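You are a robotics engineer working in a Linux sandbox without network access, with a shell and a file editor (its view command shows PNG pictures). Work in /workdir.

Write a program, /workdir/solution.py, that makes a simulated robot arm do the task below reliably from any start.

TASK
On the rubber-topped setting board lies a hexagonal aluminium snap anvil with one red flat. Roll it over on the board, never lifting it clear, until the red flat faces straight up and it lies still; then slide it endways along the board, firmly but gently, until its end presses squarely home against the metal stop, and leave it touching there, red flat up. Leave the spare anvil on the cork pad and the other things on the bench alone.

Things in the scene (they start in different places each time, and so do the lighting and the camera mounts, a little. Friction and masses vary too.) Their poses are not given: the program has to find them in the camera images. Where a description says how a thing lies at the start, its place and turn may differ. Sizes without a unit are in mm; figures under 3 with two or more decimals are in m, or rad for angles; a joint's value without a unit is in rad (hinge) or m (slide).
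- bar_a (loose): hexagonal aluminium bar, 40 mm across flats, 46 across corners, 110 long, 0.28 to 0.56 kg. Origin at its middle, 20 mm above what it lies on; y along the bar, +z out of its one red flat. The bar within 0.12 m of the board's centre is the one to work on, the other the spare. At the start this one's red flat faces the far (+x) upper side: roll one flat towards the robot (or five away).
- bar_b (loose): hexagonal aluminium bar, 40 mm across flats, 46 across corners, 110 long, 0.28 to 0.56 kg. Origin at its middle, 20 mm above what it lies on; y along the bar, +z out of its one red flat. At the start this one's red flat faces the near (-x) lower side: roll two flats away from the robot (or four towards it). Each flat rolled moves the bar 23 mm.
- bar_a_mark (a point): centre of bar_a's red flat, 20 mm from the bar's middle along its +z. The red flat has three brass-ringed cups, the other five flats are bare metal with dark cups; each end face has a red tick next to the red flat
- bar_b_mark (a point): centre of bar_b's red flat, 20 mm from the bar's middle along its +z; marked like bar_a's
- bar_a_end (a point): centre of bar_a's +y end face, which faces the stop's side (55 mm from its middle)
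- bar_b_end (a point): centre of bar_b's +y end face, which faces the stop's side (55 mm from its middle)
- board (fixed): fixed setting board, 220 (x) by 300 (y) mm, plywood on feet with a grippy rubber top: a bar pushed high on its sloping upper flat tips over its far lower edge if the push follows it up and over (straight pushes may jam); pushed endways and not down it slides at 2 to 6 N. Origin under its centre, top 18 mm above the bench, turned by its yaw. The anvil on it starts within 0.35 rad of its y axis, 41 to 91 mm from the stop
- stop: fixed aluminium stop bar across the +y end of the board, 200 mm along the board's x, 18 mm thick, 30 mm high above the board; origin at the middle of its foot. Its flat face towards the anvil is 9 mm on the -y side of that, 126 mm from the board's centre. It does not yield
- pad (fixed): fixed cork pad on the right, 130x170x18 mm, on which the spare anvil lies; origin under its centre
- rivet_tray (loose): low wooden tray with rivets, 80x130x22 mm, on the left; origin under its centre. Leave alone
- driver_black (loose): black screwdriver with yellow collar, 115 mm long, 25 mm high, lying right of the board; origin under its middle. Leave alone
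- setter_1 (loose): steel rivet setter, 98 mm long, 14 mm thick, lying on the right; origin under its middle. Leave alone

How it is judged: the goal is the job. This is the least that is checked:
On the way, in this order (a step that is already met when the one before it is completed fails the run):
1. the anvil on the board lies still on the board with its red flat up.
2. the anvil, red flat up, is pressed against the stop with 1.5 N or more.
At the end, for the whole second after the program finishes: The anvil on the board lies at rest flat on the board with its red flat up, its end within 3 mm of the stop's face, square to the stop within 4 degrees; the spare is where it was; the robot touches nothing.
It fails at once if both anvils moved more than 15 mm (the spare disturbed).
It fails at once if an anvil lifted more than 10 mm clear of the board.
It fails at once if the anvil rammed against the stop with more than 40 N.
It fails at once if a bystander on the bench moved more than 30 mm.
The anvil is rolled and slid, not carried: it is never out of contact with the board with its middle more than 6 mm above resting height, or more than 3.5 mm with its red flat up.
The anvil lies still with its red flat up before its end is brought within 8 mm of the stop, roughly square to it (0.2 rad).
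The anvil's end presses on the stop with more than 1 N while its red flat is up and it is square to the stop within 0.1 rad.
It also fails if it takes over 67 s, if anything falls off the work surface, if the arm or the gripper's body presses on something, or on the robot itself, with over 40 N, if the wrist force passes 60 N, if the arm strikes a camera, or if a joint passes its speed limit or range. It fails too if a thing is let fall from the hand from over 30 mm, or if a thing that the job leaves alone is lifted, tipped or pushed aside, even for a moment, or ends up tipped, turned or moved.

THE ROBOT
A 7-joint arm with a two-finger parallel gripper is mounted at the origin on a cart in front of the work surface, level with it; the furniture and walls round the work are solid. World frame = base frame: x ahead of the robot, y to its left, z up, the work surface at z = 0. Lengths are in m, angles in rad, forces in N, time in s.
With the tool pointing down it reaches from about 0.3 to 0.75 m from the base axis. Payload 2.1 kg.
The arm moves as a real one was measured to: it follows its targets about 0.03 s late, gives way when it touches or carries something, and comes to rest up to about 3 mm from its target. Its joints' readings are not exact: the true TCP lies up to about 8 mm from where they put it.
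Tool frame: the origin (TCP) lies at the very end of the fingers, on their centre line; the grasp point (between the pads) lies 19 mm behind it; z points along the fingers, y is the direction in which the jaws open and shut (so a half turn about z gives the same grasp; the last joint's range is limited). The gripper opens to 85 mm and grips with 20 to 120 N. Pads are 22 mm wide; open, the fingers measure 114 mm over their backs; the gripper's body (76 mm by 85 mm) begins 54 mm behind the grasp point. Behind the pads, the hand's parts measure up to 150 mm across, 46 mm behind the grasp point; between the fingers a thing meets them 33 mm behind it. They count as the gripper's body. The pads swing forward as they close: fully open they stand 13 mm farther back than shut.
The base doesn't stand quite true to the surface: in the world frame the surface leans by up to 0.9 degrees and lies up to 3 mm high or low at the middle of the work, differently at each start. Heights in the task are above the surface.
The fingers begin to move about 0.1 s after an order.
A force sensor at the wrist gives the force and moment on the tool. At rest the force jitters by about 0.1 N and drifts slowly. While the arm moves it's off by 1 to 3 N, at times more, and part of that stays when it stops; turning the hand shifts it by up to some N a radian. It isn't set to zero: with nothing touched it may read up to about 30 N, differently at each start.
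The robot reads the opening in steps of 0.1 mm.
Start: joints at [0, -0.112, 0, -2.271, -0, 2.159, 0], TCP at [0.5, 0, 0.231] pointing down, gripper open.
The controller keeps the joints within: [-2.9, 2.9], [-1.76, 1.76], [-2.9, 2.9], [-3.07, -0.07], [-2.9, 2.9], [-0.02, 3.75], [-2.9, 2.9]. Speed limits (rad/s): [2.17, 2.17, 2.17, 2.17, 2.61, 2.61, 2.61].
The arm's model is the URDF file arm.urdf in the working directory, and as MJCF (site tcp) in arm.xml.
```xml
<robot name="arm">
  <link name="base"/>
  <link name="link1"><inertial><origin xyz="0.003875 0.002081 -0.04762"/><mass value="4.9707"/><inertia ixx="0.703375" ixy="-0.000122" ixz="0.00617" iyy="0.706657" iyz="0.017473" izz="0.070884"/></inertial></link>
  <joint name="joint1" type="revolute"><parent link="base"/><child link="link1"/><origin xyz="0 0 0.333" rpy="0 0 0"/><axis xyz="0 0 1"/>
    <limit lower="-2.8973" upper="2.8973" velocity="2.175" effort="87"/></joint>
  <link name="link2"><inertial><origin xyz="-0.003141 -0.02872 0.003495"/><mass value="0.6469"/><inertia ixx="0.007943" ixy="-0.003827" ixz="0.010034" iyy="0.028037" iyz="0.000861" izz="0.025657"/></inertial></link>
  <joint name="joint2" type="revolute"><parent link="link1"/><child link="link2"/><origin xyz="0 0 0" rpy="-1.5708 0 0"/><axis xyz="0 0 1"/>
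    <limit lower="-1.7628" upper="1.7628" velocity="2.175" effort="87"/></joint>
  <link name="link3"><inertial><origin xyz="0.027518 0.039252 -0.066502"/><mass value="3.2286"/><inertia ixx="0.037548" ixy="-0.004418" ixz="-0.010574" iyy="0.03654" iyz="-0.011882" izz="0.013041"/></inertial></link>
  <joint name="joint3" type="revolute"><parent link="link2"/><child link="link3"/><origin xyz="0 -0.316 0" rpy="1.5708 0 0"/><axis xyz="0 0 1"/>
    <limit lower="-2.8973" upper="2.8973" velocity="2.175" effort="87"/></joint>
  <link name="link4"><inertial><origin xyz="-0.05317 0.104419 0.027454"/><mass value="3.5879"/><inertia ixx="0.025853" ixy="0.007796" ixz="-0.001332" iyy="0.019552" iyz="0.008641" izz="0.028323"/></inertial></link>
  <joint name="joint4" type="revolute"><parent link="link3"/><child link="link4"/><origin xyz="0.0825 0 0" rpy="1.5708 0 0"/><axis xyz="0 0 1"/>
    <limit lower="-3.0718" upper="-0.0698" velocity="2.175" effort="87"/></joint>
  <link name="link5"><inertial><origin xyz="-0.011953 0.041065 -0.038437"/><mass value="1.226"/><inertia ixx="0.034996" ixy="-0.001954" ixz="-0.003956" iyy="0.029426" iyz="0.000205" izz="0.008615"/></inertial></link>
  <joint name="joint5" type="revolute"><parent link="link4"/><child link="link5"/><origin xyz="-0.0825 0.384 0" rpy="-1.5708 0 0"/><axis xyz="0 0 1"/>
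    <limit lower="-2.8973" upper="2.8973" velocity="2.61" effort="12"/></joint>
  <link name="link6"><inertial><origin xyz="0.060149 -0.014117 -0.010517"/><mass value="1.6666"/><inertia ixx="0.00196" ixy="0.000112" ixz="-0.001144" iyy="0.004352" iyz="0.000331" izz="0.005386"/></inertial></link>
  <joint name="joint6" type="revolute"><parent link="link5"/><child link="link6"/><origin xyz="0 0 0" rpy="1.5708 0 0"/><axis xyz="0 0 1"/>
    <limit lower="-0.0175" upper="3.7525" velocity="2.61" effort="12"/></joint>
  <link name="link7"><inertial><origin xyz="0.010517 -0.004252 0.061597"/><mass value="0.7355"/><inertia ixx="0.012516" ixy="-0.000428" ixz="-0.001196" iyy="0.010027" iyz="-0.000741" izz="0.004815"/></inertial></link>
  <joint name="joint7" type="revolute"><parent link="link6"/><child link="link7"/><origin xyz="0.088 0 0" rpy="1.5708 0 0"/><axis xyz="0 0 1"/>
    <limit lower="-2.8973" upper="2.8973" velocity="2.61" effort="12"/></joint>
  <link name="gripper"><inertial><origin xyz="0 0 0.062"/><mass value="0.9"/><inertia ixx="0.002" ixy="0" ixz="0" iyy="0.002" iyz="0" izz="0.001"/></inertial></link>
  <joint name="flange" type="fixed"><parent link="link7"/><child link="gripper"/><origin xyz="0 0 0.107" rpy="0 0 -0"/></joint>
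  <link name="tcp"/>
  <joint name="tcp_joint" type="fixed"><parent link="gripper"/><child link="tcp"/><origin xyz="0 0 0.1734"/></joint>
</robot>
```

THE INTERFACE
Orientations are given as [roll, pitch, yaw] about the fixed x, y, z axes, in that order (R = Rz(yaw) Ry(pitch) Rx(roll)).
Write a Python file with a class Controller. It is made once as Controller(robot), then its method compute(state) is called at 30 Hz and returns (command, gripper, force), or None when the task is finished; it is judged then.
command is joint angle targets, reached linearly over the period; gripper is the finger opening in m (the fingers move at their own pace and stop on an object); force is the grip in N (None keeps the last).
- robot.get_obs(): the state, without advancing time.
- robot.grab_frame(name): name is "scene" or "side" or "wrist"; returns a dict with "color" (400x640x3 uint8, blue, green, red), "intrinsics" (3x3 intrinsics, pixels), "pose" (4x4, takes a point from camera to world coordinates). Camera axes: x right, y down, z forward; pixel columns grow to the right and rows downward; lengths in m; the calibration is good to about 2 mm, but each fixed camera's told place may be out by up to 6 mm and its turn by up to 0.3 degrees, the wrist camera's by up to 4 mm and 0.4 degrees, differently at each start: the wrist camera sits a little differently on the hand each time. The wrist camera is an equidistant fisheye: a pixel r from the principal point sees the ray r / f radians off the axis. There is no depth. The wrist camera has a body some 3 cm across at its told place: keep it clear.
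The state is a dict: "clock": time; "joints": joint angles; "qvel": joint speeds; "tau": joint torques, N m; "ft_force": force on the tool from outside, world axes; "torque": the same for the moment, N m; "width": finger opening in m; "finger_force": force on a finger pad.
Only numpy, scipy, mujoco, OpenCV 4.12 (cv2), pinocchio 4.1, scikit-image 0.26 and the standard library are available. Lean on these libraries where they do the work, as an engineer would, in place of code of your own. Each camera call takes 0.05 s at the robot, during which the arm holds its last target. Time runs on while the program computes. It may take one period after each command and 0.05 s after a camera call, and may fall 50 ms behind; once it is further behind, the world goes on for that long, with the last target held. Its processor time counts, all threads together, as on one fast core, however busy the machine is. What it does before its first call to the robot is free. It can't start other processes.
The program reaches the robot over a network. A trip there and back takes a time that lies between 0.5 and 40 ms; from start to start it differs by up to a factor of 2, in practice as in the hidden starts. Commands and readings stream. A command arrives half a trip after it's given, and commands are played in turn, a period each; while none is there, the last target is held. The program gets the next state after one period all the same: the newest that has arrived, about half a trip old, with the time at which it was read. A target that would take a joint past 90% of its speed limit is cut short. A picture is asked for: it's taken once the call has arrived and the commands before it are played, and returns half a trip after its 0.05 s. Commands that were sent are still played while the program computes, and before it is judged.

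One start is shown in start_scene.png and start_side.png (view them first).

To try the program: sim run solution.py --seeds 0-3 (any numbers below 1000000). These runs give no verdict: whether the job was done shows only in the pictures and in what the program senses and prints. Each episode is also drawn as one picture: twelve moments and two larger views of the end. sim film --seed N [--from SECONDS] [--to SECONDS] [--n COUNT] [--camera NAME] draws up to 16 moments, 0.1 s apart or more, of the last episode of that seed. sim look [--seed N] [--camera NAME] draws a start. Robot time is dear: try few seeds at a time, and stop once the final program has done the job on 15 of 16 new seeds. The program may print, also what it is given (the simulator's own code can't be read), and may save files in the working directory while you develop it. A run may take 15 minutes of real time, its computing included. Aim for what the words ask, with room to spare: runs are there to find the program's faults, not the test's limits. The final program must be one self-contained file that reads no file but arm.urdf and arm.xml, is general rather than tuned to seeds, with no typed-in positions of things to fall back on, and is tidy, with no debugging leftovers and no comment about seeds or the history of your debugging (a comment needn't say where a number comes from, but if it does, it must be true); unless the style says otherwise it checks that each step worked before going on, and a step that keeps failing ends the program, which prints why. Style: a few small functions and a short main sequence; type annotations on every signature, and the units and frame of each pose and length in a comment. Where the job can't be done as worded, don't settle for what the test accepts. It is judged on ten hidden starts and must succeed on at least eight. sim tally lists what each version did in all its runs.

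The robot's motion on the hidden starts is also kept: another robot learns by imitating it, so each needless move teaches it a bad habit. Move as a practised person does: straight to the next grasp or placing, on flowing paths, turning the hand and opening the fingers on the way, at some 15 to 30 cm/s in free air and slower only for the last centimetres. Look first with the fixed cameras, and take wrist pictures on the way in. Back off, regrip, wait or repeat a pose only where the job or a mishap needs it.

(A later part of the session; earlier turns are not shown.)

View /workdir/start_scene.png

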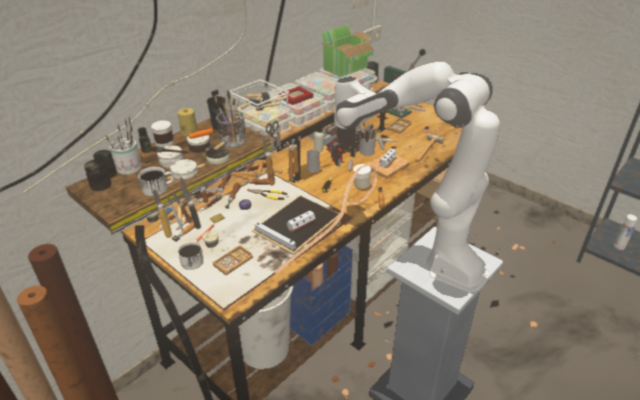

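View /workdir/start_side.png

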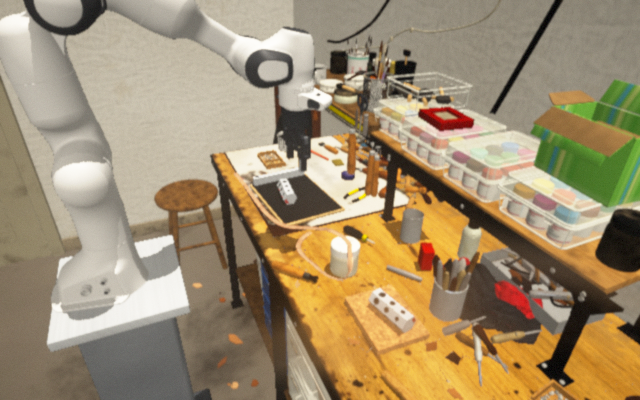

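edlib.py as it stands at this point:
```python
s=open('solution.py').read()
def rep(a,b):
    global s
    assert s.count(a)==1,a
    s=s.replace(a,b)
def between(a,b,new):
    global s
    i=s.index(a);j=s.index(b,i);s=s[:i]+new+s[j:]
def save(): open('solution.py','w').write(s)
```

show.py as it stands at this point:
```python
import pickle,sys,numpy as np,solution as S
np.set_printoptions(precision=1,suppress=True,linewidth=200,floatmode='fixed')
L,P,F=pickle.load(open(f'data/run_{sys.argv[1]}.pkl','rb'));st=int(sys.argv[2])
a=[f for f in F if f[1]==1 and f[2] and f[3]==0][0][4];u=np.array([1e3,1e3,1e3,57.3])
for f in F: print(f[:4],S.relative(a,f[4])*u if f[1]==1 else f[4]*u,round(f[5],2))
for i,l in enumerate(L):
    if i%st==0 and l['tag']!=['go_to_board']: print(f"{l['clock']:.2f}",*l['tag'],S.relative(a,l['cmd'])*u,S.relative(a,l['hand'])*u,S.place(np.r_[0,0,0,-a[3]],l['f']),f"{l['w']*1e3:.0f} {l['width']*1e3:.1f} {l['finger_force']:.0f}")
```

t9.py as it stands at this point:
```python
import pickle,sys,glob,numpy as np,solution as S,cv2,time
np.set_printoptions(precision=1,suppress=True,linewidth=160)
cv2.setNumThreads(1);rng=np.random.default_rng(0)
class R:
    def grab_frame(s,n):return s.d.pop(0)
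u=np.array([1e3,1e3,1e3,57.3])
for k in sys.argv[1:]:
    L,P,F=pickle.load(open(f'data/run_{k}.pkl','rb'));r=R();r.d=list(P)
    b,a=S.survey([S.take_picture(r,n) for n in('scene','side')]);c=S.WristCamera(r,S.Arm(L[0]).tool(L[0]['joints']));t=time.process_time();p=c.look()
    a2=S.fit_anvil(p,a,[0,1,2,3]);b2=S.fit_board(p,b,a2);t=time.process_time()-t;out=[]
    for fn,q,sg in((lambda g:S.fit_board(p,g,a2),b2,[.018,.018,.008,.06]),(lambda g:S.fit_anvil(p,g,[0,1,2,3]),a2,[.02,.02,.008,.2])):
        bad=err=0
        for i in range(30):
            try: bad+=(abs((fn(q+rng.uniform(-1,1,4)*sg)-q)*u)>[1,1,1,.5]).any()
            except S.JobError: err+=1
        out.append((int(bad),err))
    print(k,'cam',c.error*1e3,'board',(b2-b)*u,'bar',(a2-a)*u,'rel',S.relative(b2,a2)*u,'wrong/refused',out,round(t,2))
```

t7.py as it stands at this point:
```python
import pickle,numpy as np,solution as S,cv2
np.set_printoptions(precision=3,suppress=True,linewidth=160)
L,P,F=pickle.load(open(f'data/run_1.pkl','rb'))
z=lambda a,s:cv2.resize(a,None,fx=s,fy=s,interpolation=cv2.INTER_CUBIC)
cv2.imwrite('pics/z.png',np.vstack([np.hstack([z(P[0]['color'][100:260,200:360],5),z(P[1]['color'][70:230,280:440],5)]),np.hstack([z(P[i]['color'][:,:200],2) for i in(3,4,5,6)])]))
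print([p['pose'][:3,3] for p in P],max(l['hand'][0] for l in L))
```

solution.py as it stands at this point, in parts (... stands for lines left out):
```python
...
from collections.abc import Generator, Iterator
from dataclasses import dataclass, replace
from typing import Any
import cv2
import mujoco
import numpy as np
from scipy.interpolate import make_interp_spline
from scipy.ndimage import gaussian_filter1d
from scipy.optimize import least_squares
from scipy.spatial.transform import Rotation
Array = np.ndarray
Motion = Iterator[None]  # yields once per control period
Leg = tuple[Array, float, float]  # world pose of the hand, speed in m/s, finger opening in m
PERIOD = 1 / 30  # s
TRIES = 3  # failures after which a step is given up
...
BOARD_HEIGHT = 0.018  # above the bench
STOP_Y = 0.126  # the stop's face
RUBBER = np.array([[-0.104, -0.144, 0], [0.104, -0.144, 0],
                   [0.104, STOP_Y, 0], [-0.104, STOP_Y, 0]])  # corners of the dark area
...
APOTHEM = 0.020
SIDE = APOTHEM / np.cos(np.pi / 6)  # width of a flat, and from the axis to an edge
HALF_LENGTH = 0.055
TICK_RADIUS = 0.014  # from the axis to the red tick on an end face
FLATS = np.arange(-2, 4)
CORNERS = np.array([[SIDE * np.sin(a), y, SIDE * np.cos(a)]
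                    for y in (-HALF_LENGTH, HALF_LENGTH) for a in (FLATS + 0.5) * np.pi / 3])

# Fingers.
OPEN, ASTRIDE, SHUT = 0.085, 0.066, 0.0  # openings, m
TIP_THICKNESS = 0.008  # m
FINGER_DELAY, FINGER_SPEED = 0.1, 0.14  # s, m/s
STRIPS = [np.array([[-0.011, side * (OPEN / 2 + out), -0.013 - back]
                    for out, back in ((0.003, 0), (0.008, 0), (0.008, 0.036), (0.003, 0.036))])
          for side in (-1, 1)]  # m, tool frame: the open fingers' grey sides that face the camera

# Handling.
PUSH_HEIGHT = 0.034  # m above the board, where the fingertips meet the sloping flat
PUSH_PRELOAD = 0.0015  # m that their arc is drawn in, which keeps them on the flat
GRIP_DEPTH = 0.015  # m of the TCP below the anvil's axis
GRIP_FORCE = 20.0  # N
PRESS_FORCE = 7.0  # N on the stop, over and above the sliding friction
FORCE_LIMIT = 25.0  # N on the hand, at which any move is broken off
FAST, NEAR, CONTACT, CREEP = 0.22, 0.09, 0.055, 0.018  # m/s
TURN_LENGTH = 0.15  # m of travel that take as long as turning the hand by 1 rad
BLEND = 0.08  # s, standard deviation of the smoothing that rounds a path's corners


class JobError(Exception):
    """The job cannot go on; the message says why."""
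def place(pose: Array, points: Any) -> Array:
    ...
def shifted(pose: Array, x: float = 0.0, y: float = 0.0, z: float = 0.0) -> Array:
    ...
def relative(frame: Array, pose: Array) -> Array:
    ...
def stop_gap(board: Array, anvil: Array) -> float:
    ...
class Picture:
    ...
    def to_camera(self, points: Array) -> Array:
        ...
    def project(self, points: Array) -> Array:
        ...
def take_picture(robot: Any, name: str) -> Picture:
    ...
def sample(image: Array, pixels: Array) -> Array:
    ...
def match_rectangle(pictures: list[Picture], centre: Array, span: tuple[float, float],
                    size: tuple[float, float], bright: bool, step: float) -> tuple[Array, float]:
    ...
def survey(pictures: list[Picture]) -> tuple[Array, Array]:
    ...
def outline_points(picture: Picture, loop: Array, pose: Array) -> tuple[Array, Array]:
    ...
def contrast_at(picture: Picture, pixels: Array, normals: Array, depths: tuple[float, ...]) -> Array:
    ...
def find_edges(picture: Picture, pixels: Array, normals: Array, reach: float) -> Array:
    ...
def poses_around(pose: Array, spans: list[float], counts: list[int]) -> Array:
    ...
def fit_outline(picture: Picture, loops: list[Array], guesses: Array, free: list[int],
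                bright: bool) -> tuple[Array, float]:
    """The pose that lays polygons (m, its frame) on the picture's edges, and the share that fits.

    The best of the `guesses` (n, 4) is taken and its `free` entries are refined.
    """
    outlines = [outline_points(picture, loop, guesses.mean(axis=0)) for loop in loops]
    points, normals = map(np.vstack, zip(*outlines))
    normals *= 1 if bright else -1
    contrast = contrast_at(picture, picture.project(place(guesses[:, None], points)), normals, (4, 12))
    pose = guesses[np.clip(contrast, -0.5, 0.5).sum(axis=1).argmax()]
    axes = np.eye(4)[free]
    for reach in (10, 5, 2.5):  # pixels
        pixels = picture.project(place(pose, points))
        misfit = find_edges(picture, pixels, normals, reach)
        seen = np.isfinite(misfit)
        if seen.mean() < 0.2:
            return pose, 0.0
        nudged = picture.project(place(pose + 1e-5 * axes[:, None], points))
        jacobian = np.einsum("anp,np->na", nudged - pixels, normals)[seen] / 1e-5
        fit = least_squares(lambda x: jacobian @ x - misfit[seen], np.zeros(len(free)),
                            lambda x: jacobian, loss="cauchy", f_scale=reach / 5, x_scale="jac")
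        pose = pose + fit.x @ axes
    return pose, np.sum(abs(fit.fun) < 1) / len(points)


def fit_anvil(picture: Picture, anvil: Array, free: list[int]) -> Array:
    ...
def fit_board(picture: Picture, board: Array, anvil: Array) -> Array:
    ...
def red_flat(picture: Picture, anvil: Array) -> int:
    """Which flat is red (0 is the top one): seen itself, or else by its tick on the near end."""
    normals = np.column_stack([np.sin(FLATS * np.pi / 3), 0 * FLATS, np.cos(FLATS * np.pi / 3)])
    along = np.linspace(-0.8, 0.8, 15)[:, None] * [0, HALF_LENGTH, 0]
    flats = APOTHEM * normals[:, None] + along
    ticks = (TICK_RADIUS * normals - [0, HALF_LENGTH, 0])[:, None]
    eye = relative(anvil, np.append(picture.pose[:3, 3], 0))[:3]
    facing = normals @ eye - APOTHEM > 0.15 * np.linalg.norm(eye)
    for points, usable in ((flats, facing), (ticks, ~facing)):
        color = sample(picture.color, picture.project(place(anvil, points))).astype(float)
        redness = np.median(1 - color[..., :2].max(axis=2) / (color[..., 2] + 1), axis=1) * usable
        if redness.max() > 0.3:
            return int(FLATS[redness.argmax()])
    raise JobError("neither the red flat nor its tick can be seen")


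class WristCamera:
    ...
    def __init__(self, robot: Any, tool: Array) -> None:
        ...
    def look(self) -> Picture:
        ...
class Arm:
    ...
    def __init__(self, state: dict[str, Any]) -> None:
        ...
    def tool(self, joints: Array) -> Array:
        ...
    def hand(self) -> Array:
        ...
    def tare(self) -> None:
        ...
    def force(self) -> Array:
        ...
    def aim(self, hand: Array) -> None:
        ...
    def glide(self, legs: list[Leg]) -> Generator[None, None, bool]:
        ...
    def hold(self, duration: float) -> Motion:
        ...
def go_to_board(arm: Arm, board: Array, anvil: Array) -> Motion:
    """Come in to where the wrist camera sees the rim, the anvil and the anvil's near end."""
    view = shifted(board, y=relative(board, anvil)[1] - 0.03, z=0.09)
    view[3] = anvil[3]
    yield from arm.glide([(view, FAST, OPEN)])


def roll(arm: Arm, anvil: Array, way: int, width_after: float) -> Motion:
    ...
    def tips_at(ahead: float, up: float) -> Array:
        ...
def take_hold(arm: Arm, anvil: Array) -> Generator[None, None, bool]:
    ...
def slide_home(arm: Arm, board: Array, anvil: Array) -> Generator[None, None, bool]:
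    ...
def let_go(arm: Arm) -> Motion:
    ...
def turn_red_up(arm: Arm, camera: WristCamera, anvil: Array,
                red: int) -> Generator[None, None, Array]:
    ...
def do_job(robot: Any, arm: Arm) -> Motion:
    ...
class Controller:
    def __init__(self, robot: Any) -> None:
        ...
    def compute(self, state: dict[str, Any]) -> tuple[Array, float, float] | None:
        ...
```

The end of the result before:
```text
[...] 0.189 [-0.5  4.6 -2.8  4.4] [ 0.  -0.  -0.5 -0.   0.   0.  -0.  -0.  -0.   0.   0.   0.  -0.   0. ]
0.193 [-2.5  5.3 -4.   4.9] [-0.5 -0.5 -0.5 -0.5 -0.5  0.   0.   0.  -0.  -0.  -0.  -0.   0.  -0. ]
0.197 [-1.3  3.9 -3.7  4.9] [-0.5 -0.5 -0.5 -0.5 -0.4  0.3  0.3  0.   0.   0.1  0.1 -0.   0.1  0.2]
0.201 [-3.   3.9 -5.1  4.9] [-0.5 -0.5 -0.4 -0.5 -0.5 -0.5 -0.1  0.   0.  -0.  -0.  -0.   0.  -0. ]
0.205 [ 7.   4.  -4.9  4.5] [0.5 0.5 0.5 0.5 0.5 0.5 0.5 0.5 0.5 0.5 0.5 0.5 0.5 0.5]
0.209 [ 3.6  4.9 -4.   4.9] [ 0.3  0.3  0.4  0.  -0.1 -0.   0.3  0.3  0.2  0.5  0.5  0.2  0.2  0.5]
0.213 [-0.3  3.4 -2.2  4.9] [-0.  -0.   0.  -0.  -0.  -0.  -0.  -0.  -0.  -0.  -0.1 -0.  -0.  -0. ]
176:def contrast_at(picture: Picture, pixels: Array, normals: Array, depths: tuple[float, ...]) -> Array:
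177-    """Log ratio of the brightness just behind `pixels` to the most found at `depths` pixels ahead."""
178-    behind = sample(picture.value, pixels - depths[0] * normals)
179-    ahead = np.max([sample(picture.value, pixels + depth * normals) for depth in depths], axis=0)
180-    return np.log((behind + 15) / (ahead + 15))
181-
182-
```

```bash
cd /workdir; cat > ed.py <<'E'
from edlib import *
rep('np.clip(contrast, -0.5, 0.5).sum(axis=1).argmax()]','np.clip(contrast, 0, 0.7).sum(axis=1).argmax()]  # hidden parts count nothing')
rep('normals, (4, 12))','normals, (3, 12))')
save()
E
python ed.py; python t9.py 0 1 && cat solution.py wrap.py > dev.py && sim run dev.py --seeds 0-3
```

```text
0 cam [-1.4  0.6  3.1] board [7.  0.2 4.  1.2] bar [ 8.3 -9.7  4.5 -2. ] rel [ 3.9  7.3 20.6 -0.4] wrong/refused [(0, 0), (0, 0)] 0.06
1 cam [-1.3  2.4 -1.2] board [ 8.5 12.5 -0.6 -2.1] bar [  3.7 -11.1  -0.1   1.1] rel [ -4.4 -14.5  20.5   0.3] wrong/refused [(0, 0), (0, 0)] 0.06
seed 0: ran (5.66 s, 0.09 s of it while the program computed)
  peaks (forces smoothed over 0.04 s; joint_speed as a share of its limit): {'wrist_N': 9.04, 'joint_speed': 0.39}
  printed:
    Giving up: neither the red flat nor its tick can be seen.
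    saved 3
    0.73 1.00 1.00 0.66 0.61 0.61
seed 1: ran (11.25 s)
  peaks (forces smoothed over 0.04 s; joint_speed as a share of its limit): {'wrist_N': 12.86, 'joint_speed': 0.39}
  printed:
    Held: True, pressed home: True, red up: True, gap -1.5 mm, 0.1 degrees off square.
    saved 5
    0.87 1.00 1.00 0.54 1.00 1.00 0.62 0.62
seed 2: ran (5.74 s, 0.15 s of it while the program computed)
  peaks (forces smoothed over 0.04 s; joint_speed as a share of its limit): {'wrist_N': 3.41, 'joint_speed': 0.39}
  printed:
    Giving up: neither the red flat nor its tick can be seen.
    saved 4
    0.79 1.00 1.00 0.59 0.62 0.62
seed 3: ran (5.63 s, 0.15 s of it while the program computed)
  peaks (forces smoothed over 0.04 s; joint_speed as a share of its limit): {'wrist_N': 5.07, 'joint_speed': 0.45}
  printed:
    Giving up: neither the red flat nor its tick can be seen.
    saved 2
    0.82 1.00 1.00 0.57 0.61 0.61
seed 0 drawn, picture: /workdir/pics/film_16_0.png
seed 1 drawn, picture: /workdir/pics/film_16_1.png
seed 2 drawn, picture: /workdir/pics/film_16_2.png
seed 3 drawn, picture: /workdir/pics/film_16_3.png
4 run
```

```bash
cd /workdir; cat > sheet.py <<'E'
import pickle,sys,numpy as np,solution as S,cv2
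rows=[]
for k in sys.argv[1:]:
    L,P,F=pickle.load(open(f'data/run_{k}.pkl','rb'))
    ims=[p['color'][:,130:510].copy() for p in P[3:7]];cv2.putText(ims[0],k,(5,25),0,.9,(0,0,255),2)
    rows.append(np.hstack(ims+[ims[0]*0]*(4-len(ims))))
cv2.imwrite('pics/z.png',np.vstack(rows))
E
python sheet.py 2 3 4 5; python show.py 3 2; python show.py 4 2
```

View /workdir/pics/z.png

```text
(45, 2, True, 244) [ 4.4  0.0 -1.6  0.0] 0.73
(45, 1, True, 818) [ 0.0  0.0 -0.0  0.0] 1.0
(45, 1, True, 0) [0.0 0.0 0.0 0.0] 1.0
(45, 1, False, 1574) [  8.7 -27.6 -21.9  -7.5] 0.66
(118, 1, True, 818) [22.5 -0.4  0.0  0.1] 0.61
(118, 1, True, 0) [22.5 -0.4  0.0  0.1] 0.61
1.88 roll [ -9.9 -45.3  62.9  -1.5] [ -9.7 -45.1  61.9  -1.5] [ 0.5 -1.0  1.3] 0 85.0 0
1.95 roll [-10.1 -44.8  62.5  -1.5] [ -9.5 -45.2  62.7  -1.5] [ 0.6 -0.6  1.7] 0 85.0 0
2.02 roll [-10.8 -43.2  61.4  -1.4] [ -9.8 -45.2  62.5  -1.5] [ 0.4 -0.7  1.5] 0 79.5 0
2.08 roll [-12.2 -40.3  59.2  -1.3] [-10.7 -44.8  61.9  -1.5] [ 0.3 -1.5  1.5] 0 70.5 0
2.15 roll [-13.9 -36.4  56.4  -1.2] [-12.3 -42.8  60.6  -1.2] [ 0.0 -1.2  1.2] 0 61.1 0
2.22 roll [-15.8 -32.1  53.3  -1.0] [-14.3 -38.8  58.1  -1.1] [-0.5 -1.7  1.9] 0 51.2 0
2.28 roll [-17.7 -27.8  50.2  -0.9] [-16.4 -33.6  54.6  -0.9] [ 0.4 -0.3  1.9] 0 40.9 0
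2.35 roll [-19.6 -23.6  47.1  -0.8] [-18.6 -28.5  50.7  -0.8] [ 0.2 -0.8  0.9] 0 30.4 0
2.42 roll [-21.5 -19.3  44.0  -0.6] [-20.6 -24.2  47.2  -0.6] [ 0.0 -0.7  1.0] 0 19.7 0
2.48 roll [-23.4 -15.0  40.9  -0.5] [-22.2 -20.4  44.4  -0.5] [-0.1 -1.3  1.1] 0 9.3 0
2.55 roll [-25.3 -10.7  37.8  -0.3] [-23.9 -16.5  41.6  -0.4] [ 0.2 -1.2  1.5] 0 0.6 0
2.62 roll [-27.1  -6.6  34.7  -0.2] [-25.8 -12.2  38.7  -0.2] [ 0.2 -1.1  1.4] 0 0.0 0
2.68 roll [-28.6  -3.2  31.4  -0.1] [-27.9  -7.8  35.5  -0.1] [-0.1 -0.9  1.0] 0 0.0 0
2.75 roll [-29.6  -1.0  28.1  -0.0] [-29.7  -3.8  32.1   0.0] [-0.0 -0.1  0.9] 0 0.0 0
2.82 roll [-29.9  -0.2  24.5  -0.0] [-31.0  -1.0  28.8   0.1] [-0.1 -0.3  1.4] 0 0.0 0
2.88 roll [-29.9  -0.0  20.9  -0.0] [-31.5   0.2  25.4   0.1] [-0.1 -0.9  1.6] 0 0.0 0
2.95 roll [-29.5  -0.0  17.7   0.0] [-31.4   0.1  21.8   0.1] [ 0.3 -0.6  1.8] 0 0.0 0
3.02 roll [-28.1   0.0  15.4   0.0] [-31.0  -0.4  18.2   0.1] [-0.3 -1.8  1.8] 0 0.0 0
3.08 roll [-25.6   0.0  14.4   0.0] [-30.4  -0.9  15.1   0.1] [ 0.2 -0.6  0.9] 0 0.0 0
3.15 roll [-22.3   0.0  14.5   0.0] [-28.6  -0.9  13.4   0.1] [-0.4 -1.2  0.2] 0 0.0 0
3.22 roll [-18.9   0.0  15.4   0.0] [-24.8  -0.3  13.5   0.0] [-0.3 -1.4  1.5] 0 -0.0 0
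3.28 roll [-15.6  -0.0  16.8   0.0] [-21.8  -0.3  15.0  -0.1] [-1.4 -1.2  1.8] 0 -0.0 1
3.35 roll [-12.3   0.0  18.3   0.0] [-18.7  -0.1  17.0  -0.1] [-3.0 -2.0  3.5] 0 -0.0 2
3.42 roll [-8.8  0.0 19.5  0.0] [-15.5  -0.1  18.8  -0.1] [-2.7 -1.4  3.7] 0 -0.0 1
3.48 roll [-5.3  0.0 20.4  0.0] [-11.7  -0.2  20.4  -0.1] [-1.8 -0.6  3.8] 0 -0.0 1
3.55 roll [-1.7  0.0 21.1  0.0] [-7.6 -0.2 21.7 -0.1] [-0.9 -1.4  3.6] 0 -0.0 1
3.62 roll [ 1.9 -0.0 21.4  0.0] [-3.6 -0.2 22.6 -0.1] [-0.9 -1.4  3.7] 0 -0.0 1
3.68 roll [ 5.5 -0.0 21.4  0.0] [ 0.3 -0.2 23.0 -0.1] [-0.1 -1.2  4.4] 0 -0.0 1
3.75 roll [ 9.1 -0.0 21.1  0.0] [ 4.3 -0.2 23.1 -0.1] [ 0.4 -1.1  3.8] 0 0.0 1
3.82 roll [12.4 -0.0 20.9  0.0] [ 8.3 -0.2 22.9 -0.1] [ 1.6 -0.9  3.3] 0 0.0 1
3.88 roll [14.8 -0.0 21.7  0.0] [10.9 -0.3 21.4 -0.1] [ 0.4 -1.1  1.3] 0 0.0 0
3.95 roll [16.0  0.0 24.1  0.0] [12.2 -0.3 21.9 -0.0] [-0.8 -0.2  1.2] 0 -0.0 0
4.02 roll [16.4  0.0 27.8  0.0] [14.8  0.1 24.0 -0.1] [ 0.1 -0.1  1.6] 0 0.0 0
4.08 roll [16.4  0.0 31.1  0.0] [16.5  0.1 25.9 -0.1] [ 0.4 -1.0  1.1] 0 0.0 0
4.15 roll [16.4 -0.0 33.0  0.0] [16.9 -0.3 28.3 -0.0] [ 0.2 -0.9  0.9] 0 0.0 0
4.22 roll [16.4 -0.0 33.5  0.0] [17.0 -0.6 31.4 -0.0] [ 0.6 -1.2  2.0] 0 0.0 0
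4.28 [16.4 -0.0 33.6  0.0] [16.9 -0.6 33.8 -0.0] [ 0.3 -1.0  1.9] 0 0.0 0
(46, 2, True, 244) [5.3 1.1 0.2 0.0] 0.79
(46, 1, True, 818) [ 0.0 -0.0  0.0  0.0] 1.0
(46, 1, True, 0) [0.0 0.0 0.0 0.0] 1.0
(46, 1, False, 1574) [ 23.0 -13.8 -21.3  -3.6] 0.59
(119, 1, True, 818) [22.7 -0.4  0.0  0.0] 0.62
(119, 1, True, 0) [22.7 -0.4  0.0  0.0] 0.62
1.82 roll [ 15.3 -32.2  66.6   1.2] [ 14.8 -31.3  64.1   1.1] [0.0 0.0 0.0] 0 85.0 0
2.00 roll [ 15.1 -32.0  66.5   1.2] [ 15.6 -32.1  66.3   1.1] [-0.3 -0.1  0.5] 0 85.0 0
2.07 roll [ 14.1 -31.3  65.7   1.1] [ 15.3 -32.2  66.1   1.1] [-0.1 -0.6  0.7] 0 83.6 0
2.13 roll [ 11.9 -29.7  63.8   1.1] [ 14.7 -32.2  65.6   1.1] [ 0.1 -0.5  1.0] 0 75.1 0
2.20 roll [  8.4 -27.2  61.0   1.0] [ 12.8 -31.5  64.3   1.2] [-0.0 -0.8  1.2] 0 65.8 0
2.27 roll [  4.2 -24.3  57.7   0.9] [  9.7 -29.3  61.8   1.1] [ 0.7 -1.2  1.4] 0 56.1 0
2.33 roll [ -0.1 -21.3  54.2   0.8] [  5.3 -25.6  58.1   1.0] [ 0.1 -0.4  1.1] 0 46.0 0
2.40 roll [ -4.3 -18.2  50.7   0.7] [  0.3 -21.6  53.9   0.9] [-0.9 -0.1  1.1] 0 35.6 0
2.47 roll [ -8.6 -15.2  47.3   0.6] [ -4.3 -18.2  50.0   0.8] [-0.6 -0.5  0.2] 0 25.1 0
2.53 roll [-12.9 -12.2  43.8   0.4] [ -8.4 -15.4  46.7   0.7] [-0.4 -0.2  0.8] 0 14.4 0
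2.60 roll [-17.2  -9.1  40.4   0.3] [-12.4 -12.8  43.5   0.6] [ 0.0 -0.7  1.3] 0 4.3 0
2.67 roll [-21.4  -6.1  36.9   0.2] [-16.5 -10.0  40.3   0.5] [-0.8 -0.7  0.6] 0 0.0 0
2.73 roll [-25.2  -3.4  33.5   0.1] [-21.0  -7.0  36.9   0.4] [ 0.5 -0.1  0.0] 0 0.0 0
2.80 roll [-28.1  -1.4  29.9   0.1] [-25.4  -3.9  33.6   0.3] [-0.9 -0.3  0.1] 0 0.0 0
2.87 roll [-29.5  -0.3  26.3   0.0] [-29.1  -1.6  30.6   0.2] [-1.4 -0.0  0.9] 0 0.0 0
2.93 roll [-30.0  -0.0  22.7   0.0] [-31.4  -0.2  27.6   0.2] [-1.2  0.4  0.6] 0 0.0 0
3.00 roll [-29.8  -0.0  19.2   0.0] [-32.0   0.1  24.1   0.1] [-0.4 -0.5  1.4] 0 0.0 0
3.07 roll [-28.9  -0.0  16.4   0.0] [-31.7  -0.3  20.2   0.1] [-0.6 -0.4  0.9] 0 0.0 0
3.13 roll [-26.9  -0.0  14.8   0.0] [-31.1  -0.9  16.3   0.1] [-0.5 -0.6  0.7] 0 0.0 0
3.20 roll [-24.0  -0.0  14.4   0.0] [-29.7  -1.0  13.8   0.1] [-1.0 -0.9  0.4] 0 0.0 0
3.27 roll [-20.6  -0.0  14.9   0.0] [-26.7  -0.6  13.2   0.1] [-1.0 -0.8  0.3] 0 0.0 0
3.33 roll [-17.3  -0.0  16.1   0.0] [-22.7  -0.1  14.1  -0.1] [-2.8 -1.4  5.3] 0 -0.0 3
3.40 roll [-14.0  -0.0  17.5   0.0] [-20.0  -0.1  16.0  -0.1] [-1.3 -0.5  1.1] 0 -0.0 0
3.47 roll [-10.6  -0.0  18.9   0.0] [-16.6   0.0  17.7  -0.1] [-2.8 -0.7  3.1] 0 -0.0 1
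3.53 roll [-7.1 -0.0 20.0  0.0] [-13.3   0.0  19.4  -0.0] [-1.0 -0.5  2.8] 0 -0.0 1
3.60 roll [-3.5 -0.0 20.8  0.0] [-9.6 -0.0 21.0 -0.1] [-1.5 -0.6  3.6] 0 -0.0 1
3.67 roll [ 0.1 -0.0 21.3  0.0] [-5.6 -0.0 22.1 -0.1] [-1.3 -1.2  4.2] 0 -0.0 1
3.73 roll [ 3.7 -0.0 21.4  0.0] [-1.7 -0.1 22.9 -0.1] [-1.0 -0.9  3.8] 0 -0.0 1
3.80 roll [ 7.4 -0.0 21.2  0.0] [ 2.3 -0.0 23.2 -0.1] [-0.3 -0.2  5.2] 0 -0.0 1
3.87 roll [10.8 -0.0 20.9  0.0] [ 6.3 -0.0 23.2 -0.1] [ 0.1 -0.7  4.9] 0 0.0 1
3.93 roll [13.7  0.0 21.1  0.0] [10.2 -0.0 22.9 -0.1] [ 1.0 -0.3  4.3] 0 0.0 1
4.00 roll [15.5  0.0 22.7  0.0] [13.4 -0.1 22.3 -0.1] [0.8 0.1 1.4] 0 0.0 0
4.07 roll [16.3 -0.0 25.9  0.0] [14.7 -0.3 21.3 -0.1] [ 0.4 -0.8 -0.3] 0 0.0 0
4.13 roll [16.4 -0.0 29.6  0.0] [15.8 -0.2 22.5 -0.1] [-0.5 -0.6  0.1] 0 0.0 0
4.20 roll [16.4 -0.0 32.2  0.0] [17.0 -0.2 26.1 -0.0] [-0.4 -0.2  0.8] 0 0.0 0
4.27 roll [16.4 -0.0 33.4  0.0] [17.3 -0.6 30.7 -0.0] [ 0.6 -0.4  1.3] 0 0.0 0
4.33 roll [16.4 -0.0 33.6  0.0] [17.0 -0.7 34.1  0.0] [ 0.4 -0.4  1.9] 0 0.0 0
```

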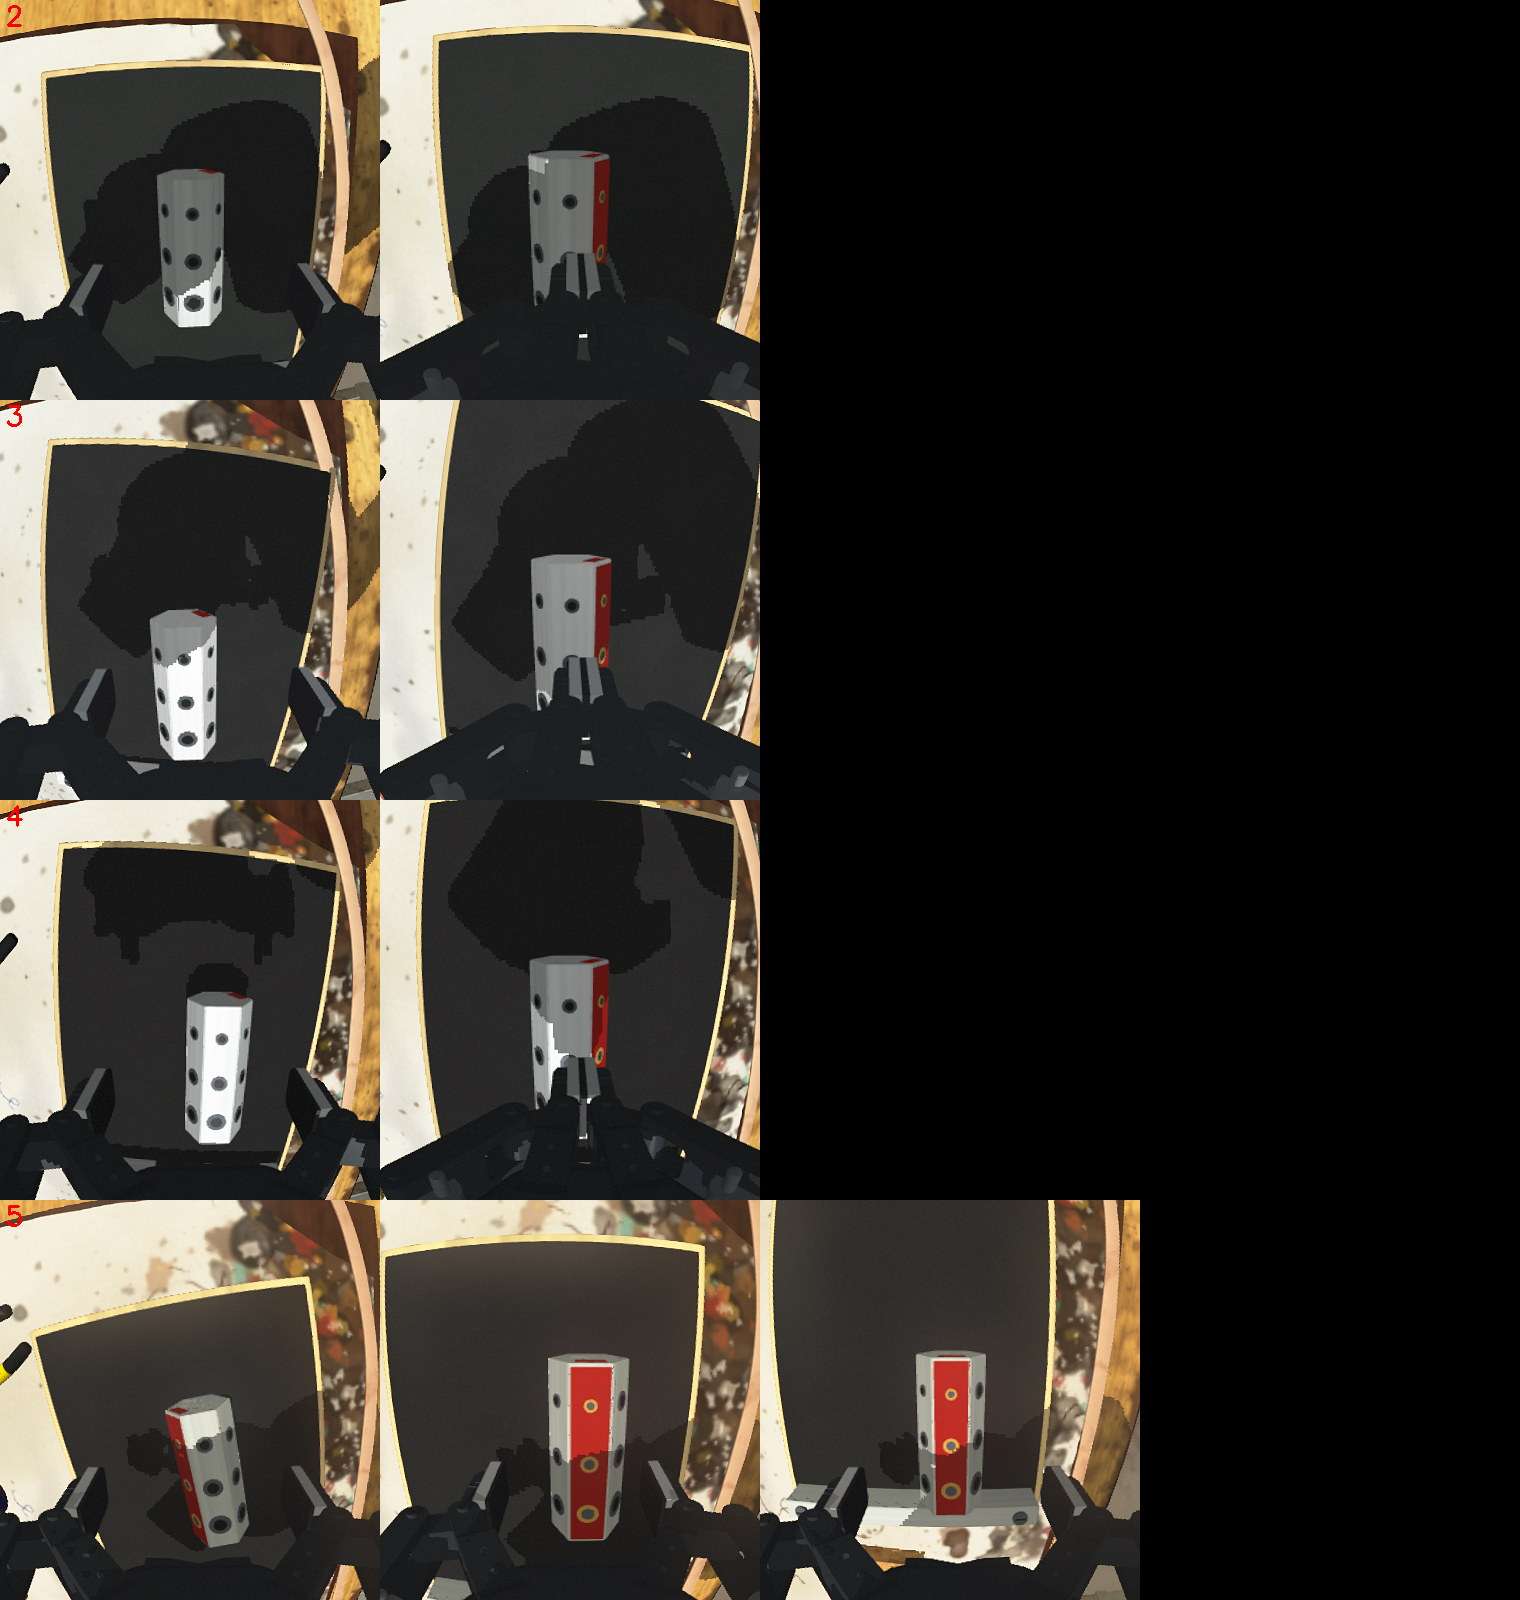

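```bash
cd /workdir; cat > ed.py <<'E'
from edlib import *
rep('along = np.linspace(-0.8, 0.8, 15)[:, None] * [0, HALF_LENGTH, 0]','along = np.linspace(-0.9, -0.15, 15)[:, None] * [0, HALF_LENGTH, 0]  # shut fingers hide the rest')
rep('[1] - 0.03, z=0.09','[1] - 0.026, z=0.09')
rep('0.1, 0.14  #','0.1, 0.15  #')
rep('0.22, 0.09, 0.055','0.25, 0.09, 0.055')
save()
E
python ed.py; python show.py 5 3 | tail -n +22; python t9.py 2 3 4 5
```

```text
3.05 roll [22.3 -0.0 14.5  0.0] [25.9  0.0 13.2  0.1] [-0.4  0.1  0.4] 0 0.0 0
3.15 roll [17.3  0.0 16.1 -0.0] [22.3  0.1 12.9  0.1] [1.5 0.3 0.8] 0 -0.0 1
3.25 roll [12.3 -0.0 18.3 -0.0] [17.8 -0.4 16.3  0.2] [1.2 1.1 0.4] 0 -0.0 1
3.35 roll [ 7.1 -0.0 20.0 -0.0] [12.3 -0.4 19.3  0.2] [-0.4  0.1  1.7] 0 -0.0 1
3.45 roll [ 1.7 -0.0 21.1 -0.0] [ 7.4 -0.4 21.2  0.2] [0.4 0.9 3.6] 0 -0.0 1
3.55 roll [-3.7  0.0 21.4  0.0] [ 2.1 -0.4 22.5  0.2] [0.5 1.1 4.0] 0 -0.0 2
3.65 roll [-9.1 -0.0 21.1  0.0] [-3.7 -0.4 23.3  0.2] [-0.7  0.6  5.0] 0 -0.0 2
3.75 roll [-13.7  -0.0  21.1   0.0] [-9.8 -0.4 23.2  0.2] [-1.1  0.7  6.2] 0 0.0 3
3.85 roll [-16.0  -0.0  23.2  -0.0] [-15.2  -0.4  22.6   0.2] [-1.2  1.0  0.7] 0 0.0 0
3.95 roll [-16.4  -0.0  26.0  -0.0] [-16.6  -0.6  22.3   0.2] [-1.5  0.4 -0.1] 66 0.0 0
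4.05 roll [-16.4  -0.0  27.8  -0.0] [-15.5  -0.8  25.1   0.1] [-0.8  0.9  0.9] 66 2.4 0
4.15 roll [-16.4  -0.0  29.2  -0.0] [-15.5  -0.7  27.8   0.1] [-0.6  0.3  1.2] 66 17.0 0
4.25 roll [-16.4  -0.0  30.6  -0.0] [-15.8  -0.5  28.8   0.1] [-0.9  0.4  0.6] 66 32.0 0
4.35 roll [-16.4  -0.0  32.0  -0.0] [-15.7  -0.5  29.6   0.0] [-1.1  0.7  0.9] 66 46.9 0
4.45 roll [-16.4  -0.0  33.1  -0.0] [-15.7  -0.7  31.0   0.0] [-1.2  0.3  0.8] 66 61.8 0
4.55 roll [-16.4  -0.0  33.5  -0.0] [-15.8  -0.6  32.4   0.0] [-0.7  0.4  1.0] 66 66.0 0
4.65 roll [-16.4  -0.0  33.6  -0.0] [-15.8  -0.5  32.8   0.0] [-0.9  0.2  0.7] 66 66.0 0
4.82 take_hold [-16.9  -0.0  33.0  -0.0] [-15.9  -0.6  32.8   0.0] [0.1 0.1 0.1] 66 66.0 0
4.92 take_hold [-19.5  -0.1  29.0  -0.0] [-16.7  -0.7  32.1   0.0] [ 0.4 -0.1  0.5] 66 66.0 0
5.02 take_hold [-22.8  -0.2  20.5  -0.1] [-20.7  -1.0  28.2   0.1] [ 0.1 -0.7  1.7] 66 66.0 0
5.12 take_hold [-24.0  -0.3  11.1  -0.1] [-25.1  -0.1  19.3   0.1] [-0.6 -0.1  1.0] 66 66.0 0
5.22 take_hold [-24.0  -0.3   2.1  -0.1] [-26.4  -0.2   8.1   0.0] [0.3 0.6 0.1] 66 66.0 0
5.32 take_hold [-24.0  -0.3  -6.5  -0.1] [-26.1  -1.2  -1.6   0.0] [-0.3 -0.4  0.5] 66 66.0 0
5.42 take_hold [-24.0  -0.3 -12.7  -0.1] [-26.0  -1.1  -9.4   0.0] [ 0.1 -0.6 -0.3] 66 66.0 0
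5.52 take_hold [-24.0  -0.3 -14.8  -0.1] [-26.0  -0.5 -14.9   0.0] [-0.0 -0.1  0.0] 66 66.0 0
5.62 take_hold [-24.0  -0.3 -15.0  -0.1] [-25.7  -0.5 -16.3   0.0] [-0.6 -0.2  0.1] 0 66.0 0
5.72 take_hold [-24.0  -0.3 -15.0  -0.1] [-24.7  -0.4 -15.6   0.0] [-0.0 -0.1  0.3] 0 66.0 0
5.82 take_hold [-24.0  -0.3 -15.0  -0.1] [-24.6  -0.4 -15.5   0.0] [-0.0 -0.1  0.3] 0 54.2 0
5.92 slide_home [-24.0  -0.2 -15.0  -0.1] [-24.7  -0.4 -15.2   0.0] [ 0.0 -0.7 -0.5] 0 45.0 21
6.02 slide_home [-24.0   0.8 -15.0  -0.1] [-24.7  -0.4 -15.2   0.0] [ 0.4 -0.2 -0.2] 0 45.0 21
6.12 slide_home [-24.0   4.1 -15.1  -0.1] [-24.7  -0.2 -15.2   0.0] [ 0.3 -2.8  0.5] 0 45.0 21
6.22 slide_home [-23.9   9.3 -15.1  -0.2] [-24.7   1.1 -15.2  -0.0] [-0.2 -4.0  0.8] 0 45.0 21
6.32 slide_home [-23.8  14.8 -15.2  -0.2] [-24.9   7.0 -15.2  -0.1] [-0.4 -3.6 -0.1] 0 45.0 21
6.42 slide_home [-23.7  20.3 -15.2  -0.3] [-25.0  14.3 -15.2  -0.1] [ 0.0 -2.7  1.0] 0 45.0 21
6.52 slide_home [-23.6  25.8 -15.3  -0.3] [-24.9  19.4 -15.2  -0.2] [-0.2 -3.8  1.0] 0 45.0 21
6.62 slide_home [-23.5  31.3 -15.4  -0.4] [-24.6  23.6 -15.2  -0.2] [-0.1 -3.9  0.8] 0 45.0 21
6.72 slide_home [-23.4  36.8 -15.4  -0.4] [-24.4  28.9 -15.2  -0.3] [-0.7 -4.8  1.6] 0 45.0 21
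6.82 slide_home [-23.4  42.3 -15.5  -0.5] [-24.3  34.8 -15.2  -0.3] [ 0.1 -3.7  0.6] 0 45.0 21
6.92 slide_home [-23.3  47.8 -15.6  -0.6] [-24.2  40.3 -15.2  -0.4] [-0.5 -3.7  1.3] 0 45.0 21
7.02 slide_home [-23.2  53.3 -15.6  -0.6] [-24.0  45.4 -15.2  -0.5] [ 0.2 -4.6  1.9] 0 45.0 21
7.12 slide_home [-23.1  58.8 -15.7  -0.7] [-23.8  50.8 -15.2  -0.5] [-0.6 -3.7  2.3] 0 45.0 22
7.22 slide_home [-23.0  64.2 -15.8  -0.7] [-23.7  56.3 -15.1  -0.6] [ 0.1 -4.3  1.9] 0 45.0 22
7.32 slide_home [-22.9  69.7 -15.8  -0.8] [-23.6  61.8 -15.1  -0.6] [-0.4 -5.0  2.5] 0 45.0 22
7.42 slide_home [-22.8  75.2 -15.9  -0.8] [-23.5  67.1 -15.1  -0.7] [-0.3 -4.9  2.3] 0 45.0 22
7.52 slide_home [-22.7  80.3 -16.0  -0.9] [-23.4  72.5 -15.1  -0.7] [-0.3 -4.7  3.0] 0 45.0 22
7.62 slide_home [-22.7  83.9 -16.0  -0.9] [-23.2  77.5 -15.1  -0.8] [-0.3 -4.4  2.3] 0 45.0 22
7.72 slide_home [-22.7  86.1 -16.0  -0.9] [-23.2  80.9 -15.1  -0.8] [ 0.2 -4.5  3.2] 0 45.0 22
7.82 slide_home [-22.6  87.9 -16.0  -0.9] [-23.1  82.3 -15.1  -0.8] [-0.3 -4.9  3.6] 0 45.0 22
7.92 slide_home [-22.6  89.7 -16.0  -0.9] [-23.0  83.4 -15.1  -0.8] [-0.5 -5.4  3.1] 0 45.0 22
8.02 slide_home [-22.6  91.5 -16.0  -0.9] [-22.9  85.4 -15.1  -0.8] [ 0.1 -4.9  3.4] 0 45.0 22
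8.12 slide_home [-22.5  93.3 -16.0  -0.9] [-22.9  87.5 -15.1  -0.8] [ 0.0 -4.8  3.2] 0 45.0 22
8.22 slide_home [-22.5  95.1 -16.0  -0.9] [-22.8  89.3 -15.1  -0.8] [ 0.2 -4.5  2.5] 0 45.0 22
8.32 slide_home [-22.5  96.9 -16.0  -0.9] [-22.8  90.7 -15.1  -0.8] [-0.1 -8.3  3.7] 0 45.0 22
8.42 slide_home [-22.5  98.7 -16.0  -0.9] [-22.8  90.7 -15.1  -0.8] [-0.5 -8.1  3.6] 0 45.0 22
8.52 slide_home [-22.4 100.5 -16.0  -0.9] [-22.8  90.8 -15.1  -0.8] [ -0.9 -10.1   4.0] 0 45.0 22
8.62 slide_home [-22.4 101.7 -16.0  -0.9] [-22.8  90.9 -15.1  -0.8] [ -1.0 -12.2   3.9] 0 45.0 22
8.72 slide_home [-22.4 101.7 -16.0  -0.9] [-22.8  90.9 -15.1  -0.8] [ -1.2 -12.5   3.9] 0 45.0 22
8.82 slide_home [-22.4 101.7 -16.0  -0.9] [-22.8  90.9 -15.1  -0.8] [ -1.4 -12.7   4.2] 0 45.0 22
8.92 let_go [-22.4 101.7 -16.0  -0.9] [-22.8  90.9 -15.1  -0.8] [ -1.3 -12.4   4.0] 66 45.0 22
9.02 let_go [-22.4 101.3 -16.0  -0.9] [-22.8  90.9 -15.1  -0.8] [ -1.2 -12.5   4.0] 66 45.0 22
9.12 let_go [-22.5  99.4 -15.8  -0.9] [-22.8  97.9 -15.7  -0.7] [0.1 0.6 0.9] 66 56.9 0
9.22 let_go [-22.6  95.8 -15.0  -0.8] [-24.1 101.4 -16.4  -0.6] [-0.5  1.6  0.7] 66 65.9 0
9.32 let_go [-22.7  92.5  -9.6  -0.8] [-22.2  95.5 -15.9  -0.9] [ 0.3  0.1 -0.8] 66 66.0 0
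9.42 let_go [-22.8  91.1   5.6  -0.8] [-20.2  89.7 -10.2  -0.9] [ 0.2 -0.9 -2.4] 85 66.0 0
9.52 let_go [-22.8  90.9  26.6  -0.8] [-20.1  89.6   7.0  -0.8] [-0.3 -0.3 -1.6] 85 72.9 0
9.62 let_go [-22.8  90.9  46.2  -0.8] [-21.0  91.3  33.1  -0.8] [-0.5  0.4  1.5] 85 84.6 0
9.72 let_go [-22.8  90.9  57.3  -0.8] [-22.4  90.9  54.7  -0.8] [-0.0 -0.1  3.0] 85 85.0 0
9.82 let_go [-22.8  90.9  59.9  -0.8] [-23.0  89.8  62.5  -0.8] [-0.1 -0.5  2.5] 85 85.0 0
2 cam [-1.3  2.4 -1.2] board [ 8.3 12.4 -0.7 -2.1] bar [  3.7 -11.1  -0.1   1.1] rel [ -4.3 -14.4  20.6   0.3] wrong/refused [(0, 0), (0, 0)] 0.08
3 cam [-0.   4.6 -0.2] board [16.5  0.5  5.2 -0.2] bar [ 9.5 15.   7.1  1.5] rel [-12.2  26.3  21.9   7.5] wrong/refused [(0, 0), (0, 0)] 0.06
4 cam [-1.1  5.   1.8] board [  4.6 -10.9   2.1   0.9] bar [ 5.2  0.1  3.4 -1.2] rel [-23.8  12.3  21.3   3.6] wrong/refused [(0, 0), (0, 0)] 0.06
5 cam [-4.2  3.9  0.3] board [ 4.3  4.9  1.3 -1.1] bar [-0.3  9.4  1.3 11.2] rel [-10.5 -18.   20.    0.9] wrong/refused [(0, 0), (0, 0)] 0.06
```

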